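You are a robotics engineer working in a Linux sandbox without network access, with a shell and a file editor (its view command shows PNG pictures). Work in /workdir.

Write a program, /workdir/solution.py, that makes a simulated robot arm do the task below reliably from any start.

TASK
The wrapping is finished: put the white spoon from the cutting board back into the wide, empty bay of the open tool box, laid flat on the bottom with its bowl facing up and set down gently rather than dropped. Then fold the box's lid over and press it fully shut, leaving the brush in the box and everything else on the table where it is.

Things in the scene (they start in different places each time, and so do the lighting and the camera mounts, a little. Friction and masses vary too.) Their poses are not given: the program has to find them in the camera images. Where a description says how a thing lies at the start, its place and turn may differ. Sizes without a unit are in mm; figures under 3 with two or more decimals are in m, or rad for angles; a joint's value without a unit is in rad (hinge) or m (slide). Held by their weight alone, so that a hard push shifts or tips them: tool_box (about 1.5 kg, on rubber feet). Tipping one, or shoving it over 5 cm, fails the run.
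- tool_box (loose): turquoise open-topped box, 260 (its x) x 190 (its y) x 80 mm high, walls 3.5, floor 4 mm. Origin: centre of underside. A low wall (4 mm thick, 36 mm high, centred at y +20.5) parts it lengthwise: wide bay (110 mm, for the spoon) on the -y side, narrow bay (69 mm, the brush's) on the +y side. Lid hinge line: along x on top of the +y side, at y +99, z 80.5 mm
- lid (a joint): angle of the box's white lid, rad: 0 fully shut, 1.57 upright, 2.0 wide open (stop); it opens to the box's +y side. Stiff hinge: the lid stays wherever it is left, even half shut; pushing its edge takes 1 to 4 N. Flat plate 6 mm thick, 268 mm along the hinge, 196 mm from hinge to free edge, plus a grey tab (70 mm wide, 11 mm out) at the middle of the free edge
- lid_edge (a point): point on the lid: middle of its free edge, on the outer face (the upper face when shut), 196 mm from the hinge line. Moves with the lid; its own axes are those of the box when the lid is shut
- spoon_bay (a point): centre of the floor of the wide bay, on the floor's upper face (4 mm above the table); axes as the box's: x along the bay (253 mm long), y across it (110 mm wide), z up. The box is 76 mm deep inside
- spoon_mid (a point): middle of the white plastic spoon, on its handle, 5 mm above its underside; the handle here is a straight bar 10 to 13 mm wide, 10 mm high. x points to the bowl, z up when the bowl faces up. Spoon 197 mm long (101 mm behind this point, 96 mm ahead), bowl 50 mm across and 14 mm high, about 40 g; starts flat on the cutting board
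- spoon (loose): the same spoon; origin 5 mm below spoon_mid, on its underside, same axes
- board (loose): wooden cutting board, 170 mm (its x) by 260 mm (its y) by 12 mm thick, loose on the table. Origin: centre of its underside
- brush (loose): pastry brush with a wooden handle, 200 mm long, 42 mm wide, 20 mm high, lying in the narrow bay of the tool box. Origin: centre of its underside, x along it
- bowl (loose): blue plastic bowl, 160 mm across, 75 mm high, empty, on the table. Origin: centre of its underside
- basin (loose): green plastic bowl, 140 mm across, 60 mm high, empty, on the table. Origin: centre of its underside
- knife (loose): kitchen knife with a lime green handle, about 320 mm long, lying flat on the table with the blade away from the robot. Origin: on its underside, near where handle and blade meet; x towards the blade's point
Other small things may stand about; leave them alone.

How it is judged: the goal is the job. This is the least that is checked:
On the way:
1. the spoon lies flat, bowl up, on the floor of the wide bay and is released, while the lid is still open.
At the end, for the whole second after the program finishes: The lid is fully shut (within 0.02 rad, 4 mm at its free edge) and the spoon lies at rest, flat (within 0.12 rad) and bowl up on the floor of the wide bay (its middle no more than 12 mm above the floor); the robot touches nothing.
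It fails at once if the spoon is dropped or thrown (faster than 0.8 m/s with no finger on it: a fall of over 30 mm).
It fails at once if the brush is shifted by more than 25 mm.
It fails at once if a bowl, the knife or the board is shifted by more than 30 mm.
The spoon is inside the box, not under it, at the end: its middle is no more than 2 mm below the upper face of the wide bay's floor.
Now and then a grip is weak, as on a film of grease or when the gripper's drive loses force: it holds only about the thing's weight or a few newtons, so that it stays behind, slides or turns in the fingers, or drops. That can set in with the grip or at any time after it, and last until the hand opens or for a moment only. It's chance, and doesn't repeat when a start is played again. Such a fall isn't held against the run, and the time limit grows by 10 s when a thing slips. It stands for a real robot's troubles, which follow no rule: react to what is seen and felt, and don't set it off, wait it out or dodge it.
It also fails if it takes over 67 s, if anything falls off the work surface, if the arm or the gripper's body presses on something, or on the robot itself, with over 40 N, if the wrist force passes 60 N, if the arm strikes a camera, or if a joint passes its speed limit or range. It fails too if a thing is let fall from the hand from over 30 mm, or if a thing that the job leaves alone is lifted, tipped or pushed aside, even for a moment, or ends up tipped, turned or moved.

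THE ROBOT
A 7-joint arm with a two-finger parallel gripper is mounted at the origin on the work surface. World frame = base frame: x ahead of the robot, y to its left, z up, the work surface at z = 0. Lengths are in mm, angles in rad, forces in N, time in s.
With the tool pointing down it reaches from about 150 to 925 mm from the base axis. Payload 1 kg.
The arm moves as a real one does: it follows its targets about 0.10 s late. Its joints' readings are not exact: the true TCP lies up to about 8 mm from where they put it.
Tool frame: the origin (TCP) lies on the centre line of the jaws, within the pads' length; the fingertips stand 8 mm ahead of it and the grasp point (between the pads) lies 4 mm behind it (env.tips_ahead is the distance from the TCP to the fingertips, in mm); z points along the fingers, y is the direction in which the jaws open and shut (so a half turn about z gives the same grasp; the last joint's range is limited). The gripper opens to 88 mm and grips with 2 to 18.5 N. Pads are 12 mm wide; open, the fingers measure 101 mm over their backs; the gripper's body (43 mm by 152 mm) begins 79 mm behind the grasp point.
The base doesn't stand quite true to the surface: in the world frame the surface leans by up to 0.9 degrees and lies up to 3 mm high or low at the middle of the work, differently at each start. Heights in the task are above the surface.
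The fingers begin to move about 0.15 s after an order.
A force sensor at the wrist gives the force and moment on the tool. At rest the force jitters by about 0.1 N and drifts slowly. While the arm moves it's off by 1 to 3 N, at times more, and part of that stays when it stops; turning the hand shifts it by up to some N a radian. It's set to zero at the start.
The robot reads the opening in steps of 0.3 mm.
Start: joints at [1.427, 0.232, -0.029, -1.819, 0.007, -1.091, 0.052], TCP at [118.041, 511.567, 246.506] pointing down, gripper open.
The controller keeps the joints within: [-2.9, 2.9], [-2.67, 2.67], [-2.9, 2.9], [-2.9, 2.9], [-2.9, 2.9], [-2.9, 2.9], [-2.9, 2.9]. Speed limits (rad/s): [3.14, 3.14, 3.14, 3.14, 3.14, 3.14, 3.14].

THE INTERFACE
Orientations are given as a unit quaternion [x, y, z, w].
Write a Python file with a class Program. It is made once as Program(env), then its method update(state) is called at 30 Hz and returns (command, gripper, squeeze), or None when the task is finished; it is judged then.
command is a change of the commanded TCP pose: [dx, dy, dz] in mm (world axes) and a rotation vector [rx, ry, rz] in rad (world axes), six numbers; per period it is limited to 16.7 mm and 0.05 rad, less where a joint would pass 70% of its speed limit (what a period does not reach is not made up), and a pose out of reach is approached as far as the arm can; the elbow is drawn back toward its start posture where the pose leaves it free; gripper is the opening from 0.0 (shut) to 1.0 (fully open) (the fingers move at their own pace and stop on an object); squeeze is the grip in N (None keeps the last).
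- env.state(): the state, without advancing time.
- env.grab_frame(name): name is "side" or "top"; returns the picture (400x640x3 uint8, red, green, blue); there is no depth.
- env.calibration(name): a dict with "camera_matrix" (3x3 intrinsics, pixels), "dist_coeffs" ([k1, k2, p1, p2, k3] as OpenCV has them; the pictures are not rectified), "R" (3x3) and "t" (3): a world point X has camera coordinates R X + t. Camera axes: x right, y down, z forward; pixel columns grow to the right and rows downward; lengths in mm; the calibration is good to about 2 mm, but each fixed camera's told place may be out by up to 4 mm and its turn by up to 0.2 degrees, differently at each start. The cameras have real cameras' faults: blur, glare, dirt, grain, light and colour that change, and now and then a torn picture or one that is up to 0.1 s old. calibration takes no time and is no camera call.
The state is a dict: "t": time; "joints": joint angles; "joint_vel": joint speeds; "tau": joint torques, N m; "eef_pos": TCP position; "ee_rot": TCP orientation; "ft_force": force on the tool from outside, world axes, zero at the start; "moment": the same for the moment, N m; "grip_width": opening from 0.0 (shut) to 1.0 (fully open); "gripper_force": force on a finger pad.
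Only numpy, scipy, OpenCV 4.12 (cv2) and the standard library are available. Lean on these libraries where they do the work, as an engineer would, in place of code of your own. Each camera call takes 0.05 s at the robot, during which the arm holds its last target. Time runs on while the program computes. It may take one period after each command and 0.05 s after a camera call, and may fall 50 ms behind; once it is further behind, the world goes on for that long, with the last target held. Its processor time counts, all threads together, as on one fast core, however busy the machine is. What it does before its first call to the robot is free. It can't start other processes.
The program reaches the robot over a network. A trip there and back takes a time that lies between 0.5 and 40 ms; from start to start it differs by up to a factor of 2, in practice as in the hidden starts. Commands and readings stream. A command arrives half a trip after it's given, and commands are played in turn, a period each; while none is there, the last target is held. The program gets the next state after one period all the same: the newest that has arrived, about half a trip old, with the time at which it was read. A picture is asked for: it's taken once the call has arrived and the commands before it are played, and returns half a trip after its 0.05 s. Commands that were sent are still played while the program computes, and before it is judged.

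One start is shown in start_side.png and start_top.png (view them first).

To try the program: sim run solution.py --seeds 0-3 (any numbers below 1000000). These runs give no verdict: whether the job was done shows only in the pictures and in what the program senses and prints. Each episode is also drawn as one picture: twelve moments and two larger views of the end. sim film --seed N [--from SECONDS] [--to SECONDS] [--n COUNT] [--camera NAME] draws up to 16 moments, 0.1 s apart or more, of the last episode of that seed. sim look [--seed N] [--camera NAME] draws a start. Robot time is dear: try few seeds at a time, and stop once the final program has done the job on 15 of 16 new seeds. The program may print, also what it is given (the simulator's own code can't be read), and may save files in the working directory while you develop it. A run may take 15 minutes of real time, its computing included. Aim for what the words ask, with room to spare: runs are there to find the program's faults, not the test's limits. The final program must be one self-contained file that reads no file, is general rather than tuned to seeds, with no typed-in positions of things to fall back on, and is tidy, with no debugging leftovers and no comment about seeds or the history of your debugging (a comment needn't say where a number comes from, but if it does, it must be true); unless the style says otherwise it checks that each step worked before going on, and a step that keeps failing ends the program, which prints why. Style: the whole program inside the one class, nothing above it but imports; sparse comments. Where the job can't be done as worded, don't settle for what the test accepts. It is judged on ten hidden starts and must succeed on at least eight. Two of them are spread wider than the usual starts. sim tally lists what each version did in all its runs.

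View /workdir/start_side.png

View /workdir/start_top.png

```bash
cd /workdir; ls -la; sim --help; sim run --help; sim look --help; sim film --help; nproc; python -V
```

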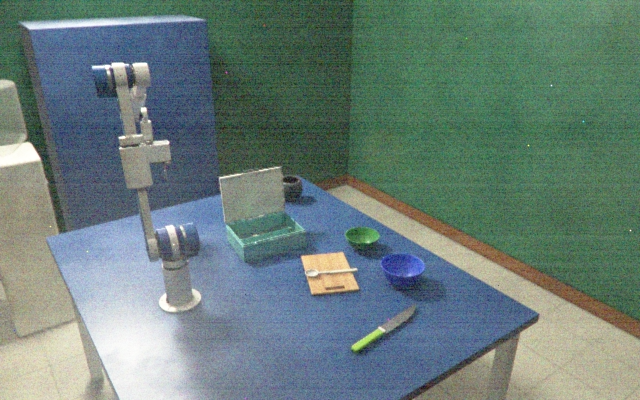

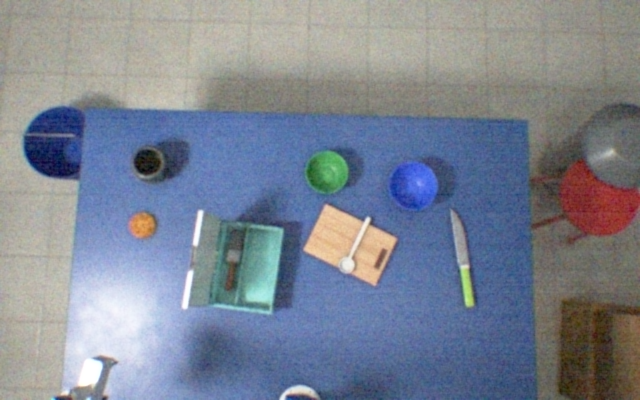

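```text
total 864
drwxr-xr-x  3 agent agent   4096 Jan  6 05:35 .
drwxr-xr-x 23 root  root    4096 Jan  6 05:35 ..
drwxr-xr-x  2 agent agent   4096 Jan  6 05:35 pics
-rw-r--r--  1 agent agent 509249 Jan  1  1970 start_side.png
-rw-r--r--  1 agent agent 357169 Jan  1  1970 start_top.png
usage: sim [-h] {run,look,film,tally} ...

positional arguments:
  {run,look,film,tally}

options:
  -h, --help            show this help message and exit
usage: sim run [-h] [--seeds SEEDS] [--film] program

positional arguments:
  program

options:
  -h, --help     show this help message and exit
  --seeds SEEDS
  --film
usage: sim look [-h] [--seed SEED] [--camera CAMERA]

options:
  -h, --help       show this help message and exit
  --seed SEED
  --camera CAMERA
usage: sim film [-h] [--seed SEED] [--from START] [--to STOP] [--n N]
                [--camera CAMERA]

options:
  -h, --help       show this help message and exit
  --seed SEED
  --from START
  --to STOP
  --n N
  --camera CAMERA
4
Python 3.13.15
```

```bash
cd /workdir; for s in 0 1 2 3 4 5 6 7; do sim look --seed $s; done; ls pics; sim tally; python -c "import matplotlib; print(matplotlib.__version__)"; pip list 2>/dev/null
```

```text
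picture: /workdir/pics/look_1.png
picture: /workdir/pics/look_2.png
picture: /workdir/pics/look_3.png
picture: /workdir/pics/look_4.png
picture: /workdir/pics/look_5.png
picture: /workdir/pics/look_6.png
picture: /workdir/pics/look_7.png
picture: /workdir/pics/look_8.png
look_1.png
look_2.png
look_3.png
look_4.png
look_5.png
look_6.png
look_7.png
look_8.png
no runs yet
Traceback (most recent call last):
  File "<string>", line 1, in <module>
    import matplotlib; print(matplotlib.__version__)
    ^^^^^^^^^^^^^^^^^
ModuleNotFoundError: No module named 'matplotlib'
```

```bash
cd /workdir; python -c "
import cv2,numpy as np
I=[cv2.imread(f'pics/look_{i}.png') for i in range(1,9)]
print(I[0].shape)
cv2.imwrite('m.png',np.vstack([np.hstack(I[i:i+2]) for i in range(0,8,2)]))"
```

View /workdir/m.png

```text
(400, 640, 3)
```

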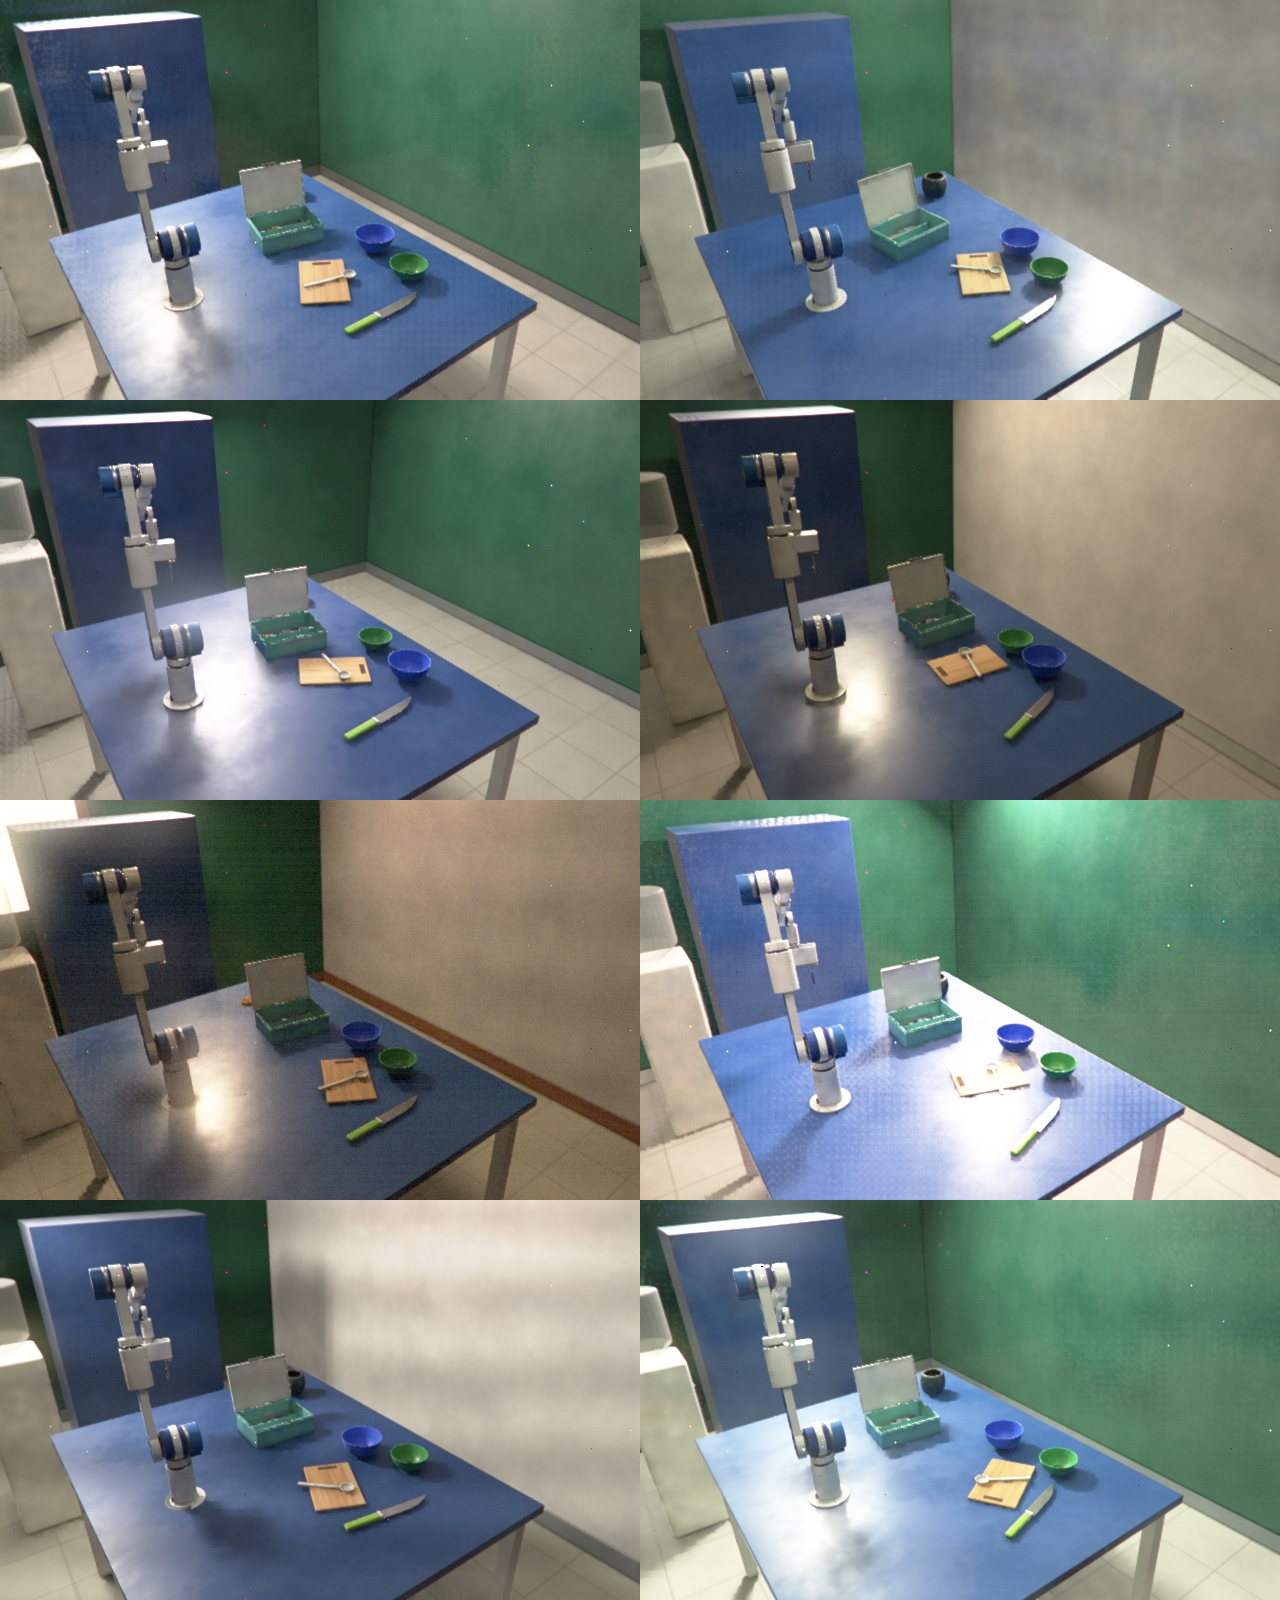

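```bash
cd /workdir; mkdir -p data; cat > cap.py <<'E'
import numpy as np, pickle, glob, time
class Program:
    def __init__(s, env):
        s.env=env
    def update(s, st):
        e=s.env
        d={'cal':{n:e.calibration(n) for n in('top','side')},'st':st}
        d['top']=[e.grab_frame('top') for _ in range(5)]
        d['side']=[e.grab_frame('side') for _ in range(5)]
        f='/workdir/data/c_%d.pkl'%int(abs(d['cal']['top']['t'][0]*1e4))
        pickle.dump(d,open(f,'wb'))
        print(f, e.state()['t'])
        return None
E
time sim run cap.py --seeds 0-11; ls data; python -c "
import pickle,glob
d=pickle.load(open(glob.glob('data/*')[0],'rb'));print(d['cal'],d['st'])"
```

```text
seed 0: ran (1.82 s)
  peaks (forces smoothed over 0.04 s; joint_speed as a share of its limit): {'wrist_N': 0.01, 'joint_speed': 0.0}
  printed:
    /workdir/data/c_457759.pkl 0.5167
seed 1: ran (1.82 s)
  peaks (forces smoothed over 0.04 s; joint_speed as a share of its limit): {'wrist_N': 0.01, 'joint_speed': 0.0}
  printed:
    /workdir/data/c_589348.pkl 0.5167
seed 2: ran (1.82 s)
  peaks (forces smoothed over 0.04 s; joint_speed as a share of its limit): {'wrist_N': 0.02, 'joint_speed': 0.0}
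  printed:
    /workdir/data/c_104426.pkl 0.5167
seed 3: ran (1.83 s)
  peaks (forces smoothed over 0.04 s; joint_speed as a share of its limit): {'wrist_N': 0.01, 'joint_speed': 0.0}
  printed:
    /workdir/data/c_520696.pkl 0.5333
seed 4: ran (1.82 s)
  peaks (forces smoothed over 0.04 s; joint_speed as a share of its limit): {'wrist_N': 0.01, 'joint_speed': 0.0}
  printed:
    /workdir/data/c_310996.pkl 0.525
seed 5: ran (1.83 s)
  peaks (forces smoothed over 0.04 s; joint_speed as a share of its limit): {'wrist_N': 0.01, 'joint_speed': 0.0}
  printed:
    /workdir/data/c_447742.pkl 0.5333
seed 6: ran (1.82 s)
  peaks (forces smoothed over 0.04 s; joint_speed as a share of its limit): {'wrist_N': 0.01, 'joint_speed': 0.0}
  printed:
    /workdir/data/c_600990.pkl 0.525
seed 7: ran (1.82 s)
  peaks (forces smoothed over 0.04 s; joint_speed as a share of its limit): {'wrist_N': 0.01, 'joint_speed': 0.0}
  printed:
    /workdir/data/c_365909.pkl 0.525
seed 8: ran (1.82 s)
  peaks (forces smoothed over 0.04 s; joint_speed as a share of its limit): {'wrist_N': 0.01, 'joint_speed': 0.0}
  printed:
    /workdir/data/c_498312.pkl 0.5167
seed 9: ran (1.82 s)
  peaks (forces smoothed over 0.04 s; joint_speed as a share of its limit): {'wrist_N': 0.01, 'joint_speed': 0.0}
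  printed:
    /workdir/data/c_350115.pkl 0.5167
seed 10: ran (1.82 s)
  peaks (forces smoothed over 0.04 s; joint_speed as a share of its limit): {'wrist_N': 0.01, 'joint_speed': 0.0}
  printed:
    /workdir/data/c_120553.pkl 0.525
seed 11: ran (1.82 s)
  peaks (forces smoothed over 0.04 s; joint_speed as a share of its limit): {'wrist_N': 0.01, 'joint_speed': 0.0}
  printed:
    /workdir/data/c_159484.pkl 0.5167
12 run
c_104426.pkl
c_120553.pkl
c_159484.pkl
c_310996.pkl
c_350115.pkl
c_365909.pkl
c_447742.pkl
c_457759.pkl
c_498312.pkl
c_520696.pkl
c_589348.pkl
c_600990.pkl
{'top': {'camera_matrix': array([[537.64,   0.  , 319.5 ],
       [  0.  , 537.64, 199.5 ],
       [  0.  ,   0.  ,   1.  ]]), 'dist_coeffs': array([0., 0., 0., 0., 0.]), 'R': array([[ 0.02883451, -0.99938635, -0.0198869 ],
       [-0.98884219, -0.02561011, -0.14674894],
       [ 0.14614958,  0.02389644, -0.98897384]]), 't': array([ -36.59090046,  631.49685849, 1676.6988879 ])}, 'side': {'camera_matrix': array([[507.33333333,   0.        , 332.16666667],
       [  0.        , 507.33333333, 208.16666667],
       [  0.        ,   0.        ,   1.        ]]), 'dist_coeffs': array([-0.0148,  0.    ,  0.    ,  0.    ,  0.    ]), 'R': array([[ 0.80338072, -0.59481321, -0.02786875],
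       [-0.2806872 , -0.33700211, -0.89869031],
       [ 0.52516104,  0.72981287, -0.43769745]]), 't': array([-490.7855031 ,  304.96742951, 1756.56793763])}} {'t': 0.0, 'joints': array([ 1.4274919 ,  0.2321859 , -0.02863372, -1.81944614,  0.00758385,
       -1.09065816,  0.05209942]), 'joint_vel': array([-1.00094470e-04, -3.87113948e-05,  1.31825327e-03, -6.78239043e-04,
        8.68556995e-04, -2.10919692e-04, -4.12996385e-04]), 'tau': array([ 8.66656153e-02, -1.12307729e+01, -3.62000833e-01,  6.53021432e+00,
       -2.13144655e-01, -8.19002703e-03,  6.46338963e-03]), 'eef_pos': array([117.97285187, 511.61093805, 246.12137799]), 'ee_rot': array([ 7.82571951e-01,  6.22560076e-01, -2.67804993e-04,  1.45834696e-04]), 'ft_force': array([0., 0., 0.]), 'moment': array([-0.00311577,  0.00208658,  0.00565269]), 'gripper_force': 0.0, 'grip_width': 1.0012936904221514}

real	0m19.835s
user	0m0.036s
sys	0m0.008s
```

```bash
cd /workdir; i=0; for f in 457759 589348 104426 520696 310996 447742 600990 365909 498312 350115 120553 159484; do mv data/c_$f.pkl data/s$i.pkl; i=$((i+1)); done
python -c "
import pickle,cv2,numpy as np
D=[pickle.load(open(f'data/s{i}.pkl','rb')) for i in range(12)]
I=[np.median(d['top'],0).astype(np.uint8)[:,:,::-1] for d in D]
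cv2.imwrite('m.png',np.vstack([np.hstack(I[i:i+3]) for i in range(0,12,3)]))
for d in D:
  print([(-c['R'].T@c['t']).round() for c in d['cal'].values()])
J=[]
for i in (0,5):
  a=np.mean(D[i]['top'],0)[150:350,150:450];b=np.mean(D[i]['side'],0)[140:340,180:480]
  J.append(cv2.resize(np.hstack([a,b]),None,fx=3,fy=3,interpolation=cv2.INTER_CUBIC))
cv2.imwrite('m2.png',np.vstack(J)[:,:,::-1].clip(0,255).astype(np.uint8))
"
```

View /workdir/m.png

View /workdir/m2.png

```text
[array([ 406.,  -54., 1762.]), array([ -428., -1460.,  1051.])]
[array([ 429.,  -18., 1745.]), array([ -399., -1453.,  1069.])]
[array([ 399.,  -65., 1740.]), array([ -430., -1455.,  1045.])]
[array([ 406.,  -58., 1770.]), array([ -426., -1447.,  1028.])]
[array([ 439.,  -44., 1772.]), array([ -426., -1439.,  1070.])]
[array([ 411.,  -63., 1773.]), array([ -421., -1468.,  1054.])]
[array([ 421.,  -40., 1744.]), array([ -415., -1432.,  1055.])]
[array([ 380.,  -60., 1750.]), array([ -443., -1471.,  1029.])]
[array([ 416.,  -22., 1776.]), array([ -398., -1431.,  1060.])]
[array([ 438.,  -36., 1760.]), array([ -425., -1425.,  1076.])]
[array([ 421.,  -55., 1766.]), array([ -407., -1436.,  1056.])]
[array([ 408.,  -29., 1772.]), array([ -419., -1460.,  1061.])]
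```

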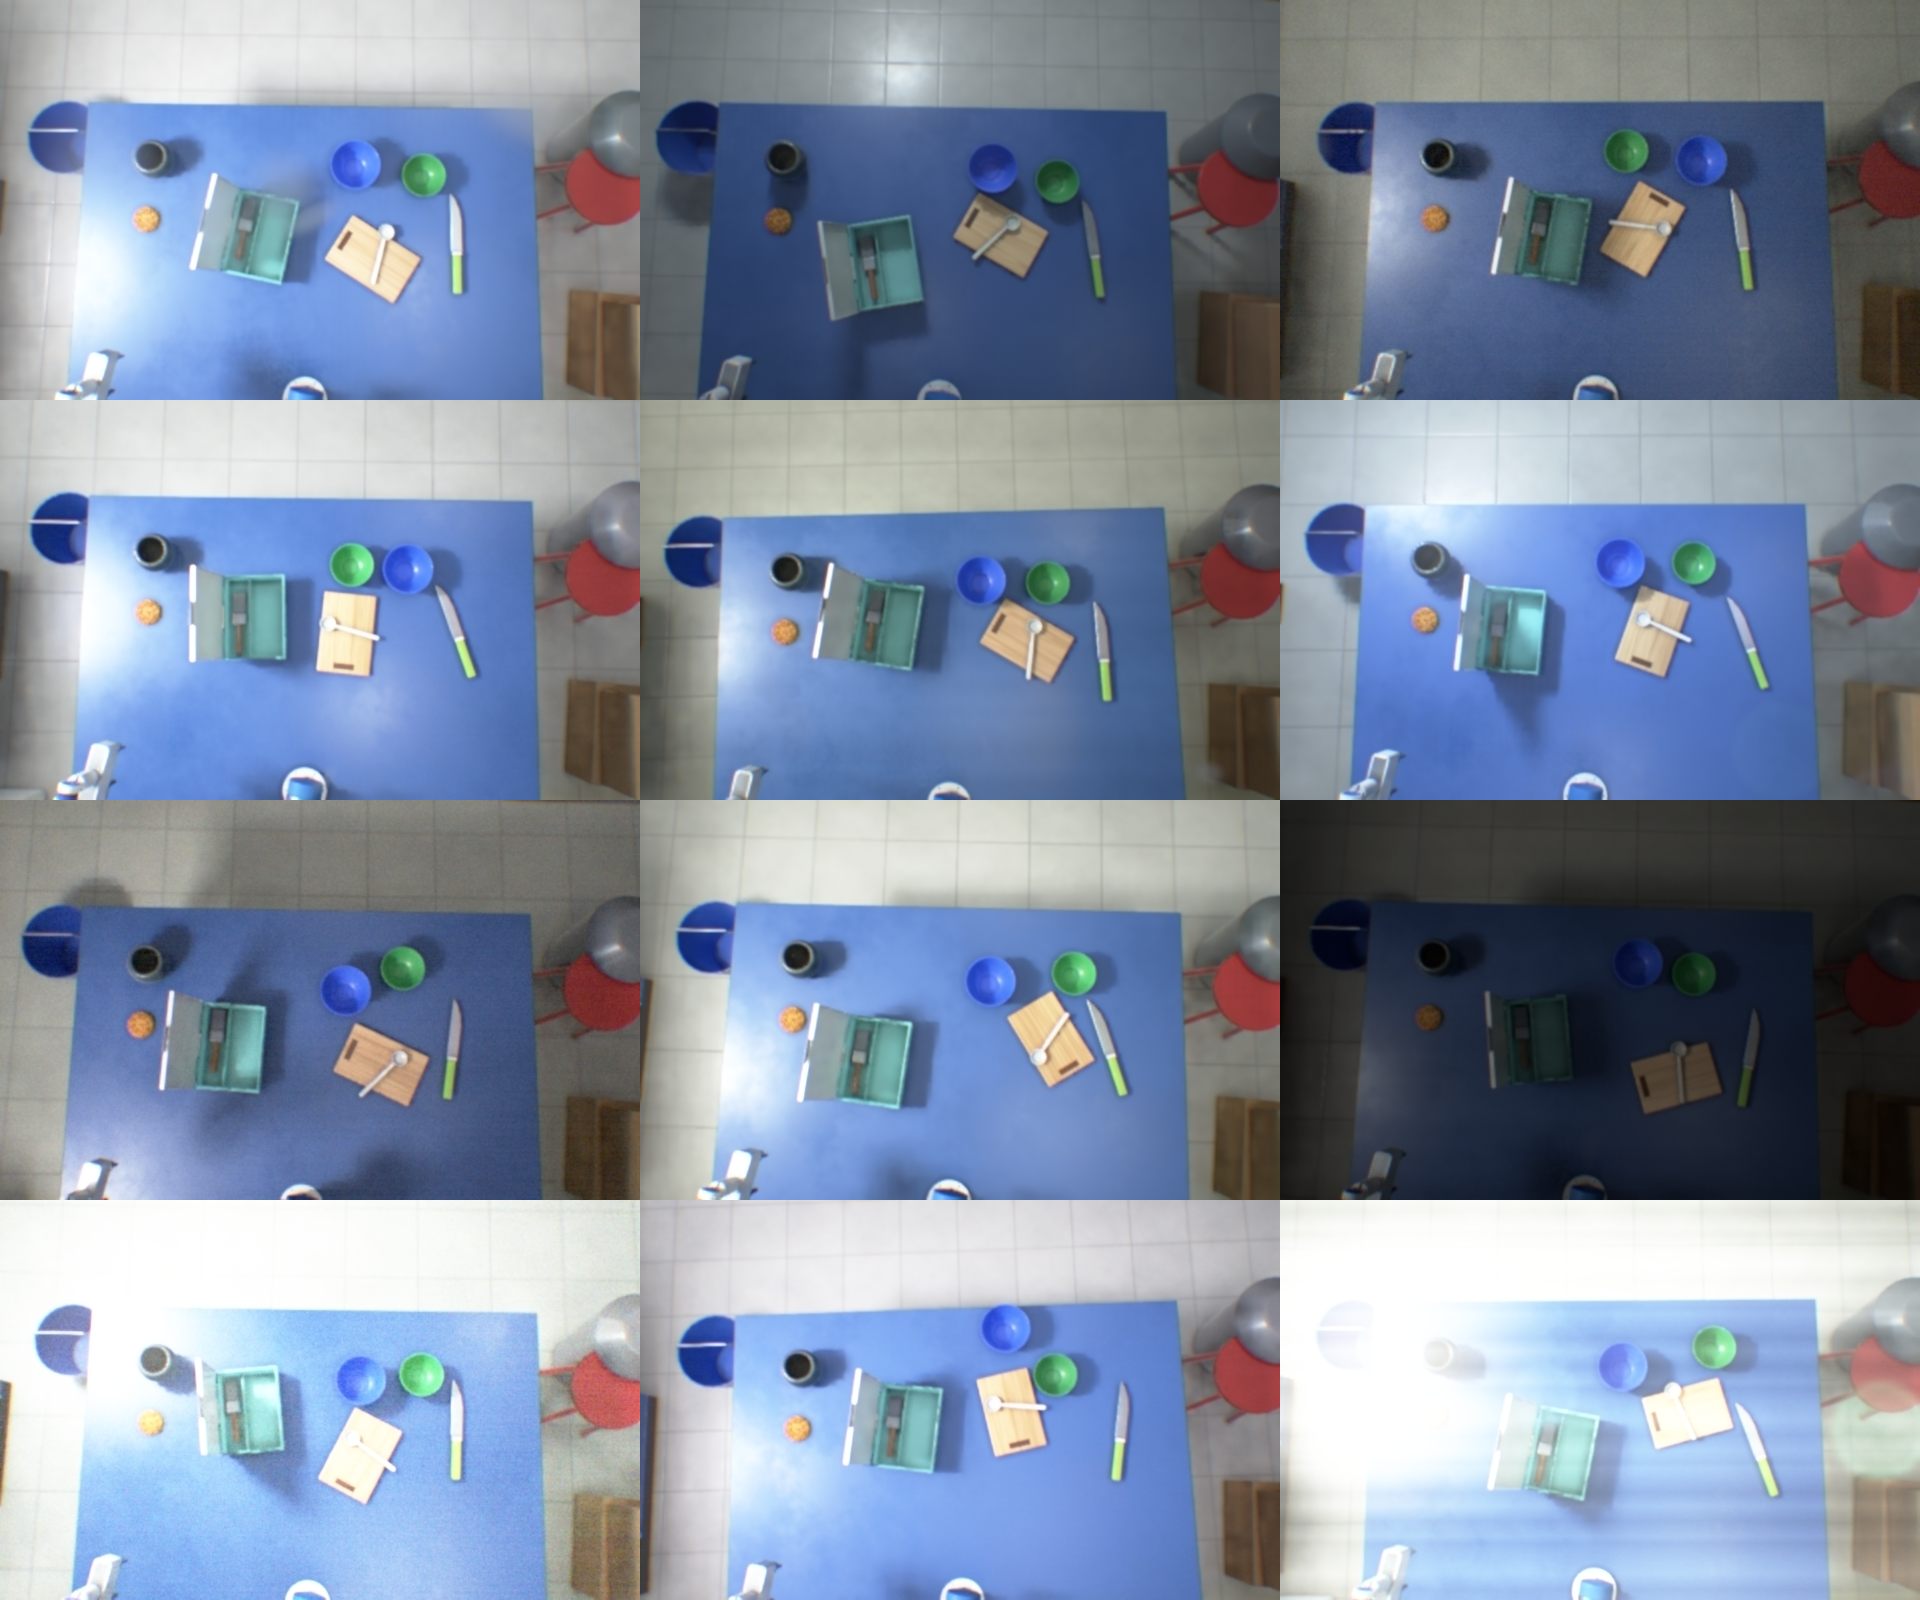

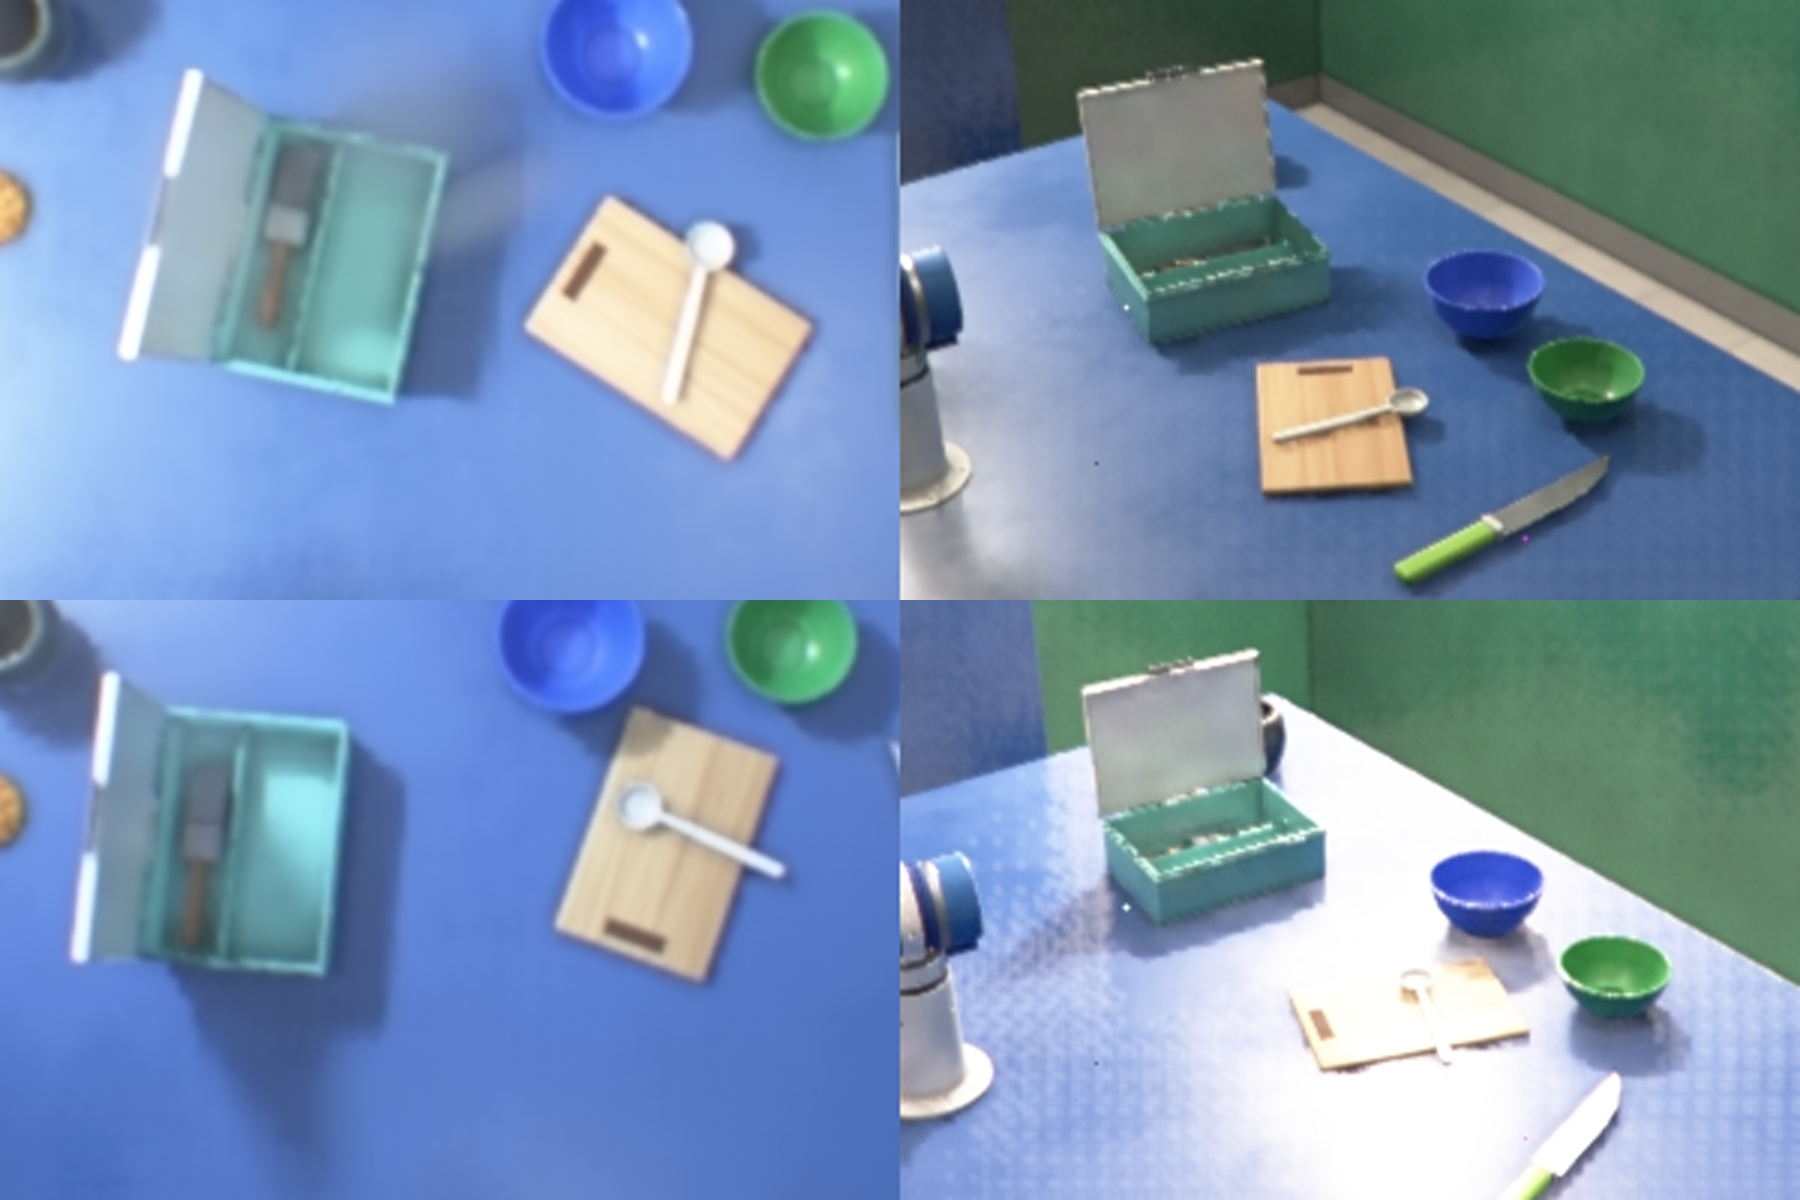

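```bash
cd /workdir; cat > v.py <<'E'
import pickle,cv2,numpy as np
D=[pickle.load(open(f'data/s{i}.pkl','rb')) for i in range(12)]
def ortho(d,n,z):
    c=d['cal'][n];x,y=np.meshgrid(np.arange(700,220,-2.),np.arange(450,-450,-2.),indexing='ij')
    P=np.stack([x,y,x*0+z],-1).reshape(-1,3)
    uv=cv2.projectPoints(P,cv2.Rodrigues(c['R'])[0],c['t'],c['camera_matrix'],c['dist_coeffs'])[0].reshape(*x.shape,2).astype('f4')
    return cv2.remap(np.median(d[n],0).astype('f4'),uv,None,cv2.INTER_CUBIC)
R=[]
for i in (0,3,5,6,8,9,11):
    a=ortho(D[i],'top',20);b=ortho(D[i],'side',20)
    g=lambda m:np.repeat(m[...,None],3,2)
    m=a.min(2);m2=b.min(2)
    l=np.log(a.clip(0)+8)
    t=np.minimum(l[...,1]-l[...,0],l[...,2]-l[...,0])-1.5*abs(l[...,1]-l[...,2])
    R.append(np.hstack([a,g(m/m.max()*255),g(m2/m2.max()*255),g(128+t*300)]))
    print(i,[f.mean().round(1) for f in D[i]['top']])
cv2.imwrite('m.png',np.vstack(R)[:,:,::-1].clip(0,255).astype('u1'))
E
python v.py; for s in $(seq 100 139); do sim look --seed $s --camera top >/dev/null; done; python -c "
import cv2,numpy as np
I=[cv2.imread(f'pics/look_{i}.png')[100:340,120:500] for i in range(9,49)]
cv2.imwrite('m2.png',np.vstack([np.hstack(I[i:i+5]) for i in range(0,40,5)]))"
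```

View /workdir/m.png

View /workdir/m2.png

```text
0 [np.float64(172.1), np.float64(172.1), np.float64(172.1), np.float64(172.1), np.float64(172.1)]
3 [np.float64(164.8), np.float64(164.8), np.float64(164.6), np.float64(164.8), np.float64(164.6)]
5 [np.float64(150.9), np.float64(150.9), np.float64(150.9), np.float64(150.9), np.float64(150.9)]
6 [np.float64(116.2), np.float64(115.8), np.float64(115.2), np.float64(116.3), np.float64(114.3)]
8 [np.float64(37.6), np.float64(36.4), np.float64(37.7), np.float64(37.3), np.float64(36.9)]
9 [np.float64(209.7), np.float64(209.5), np.float64(209.7), np.float64(209.6), np.float64(209.6)]
11 [np.float64(215.7), np.float64(219.7), np.float64(212.3), np.float64(217.6), np.float64(213.7)]
```

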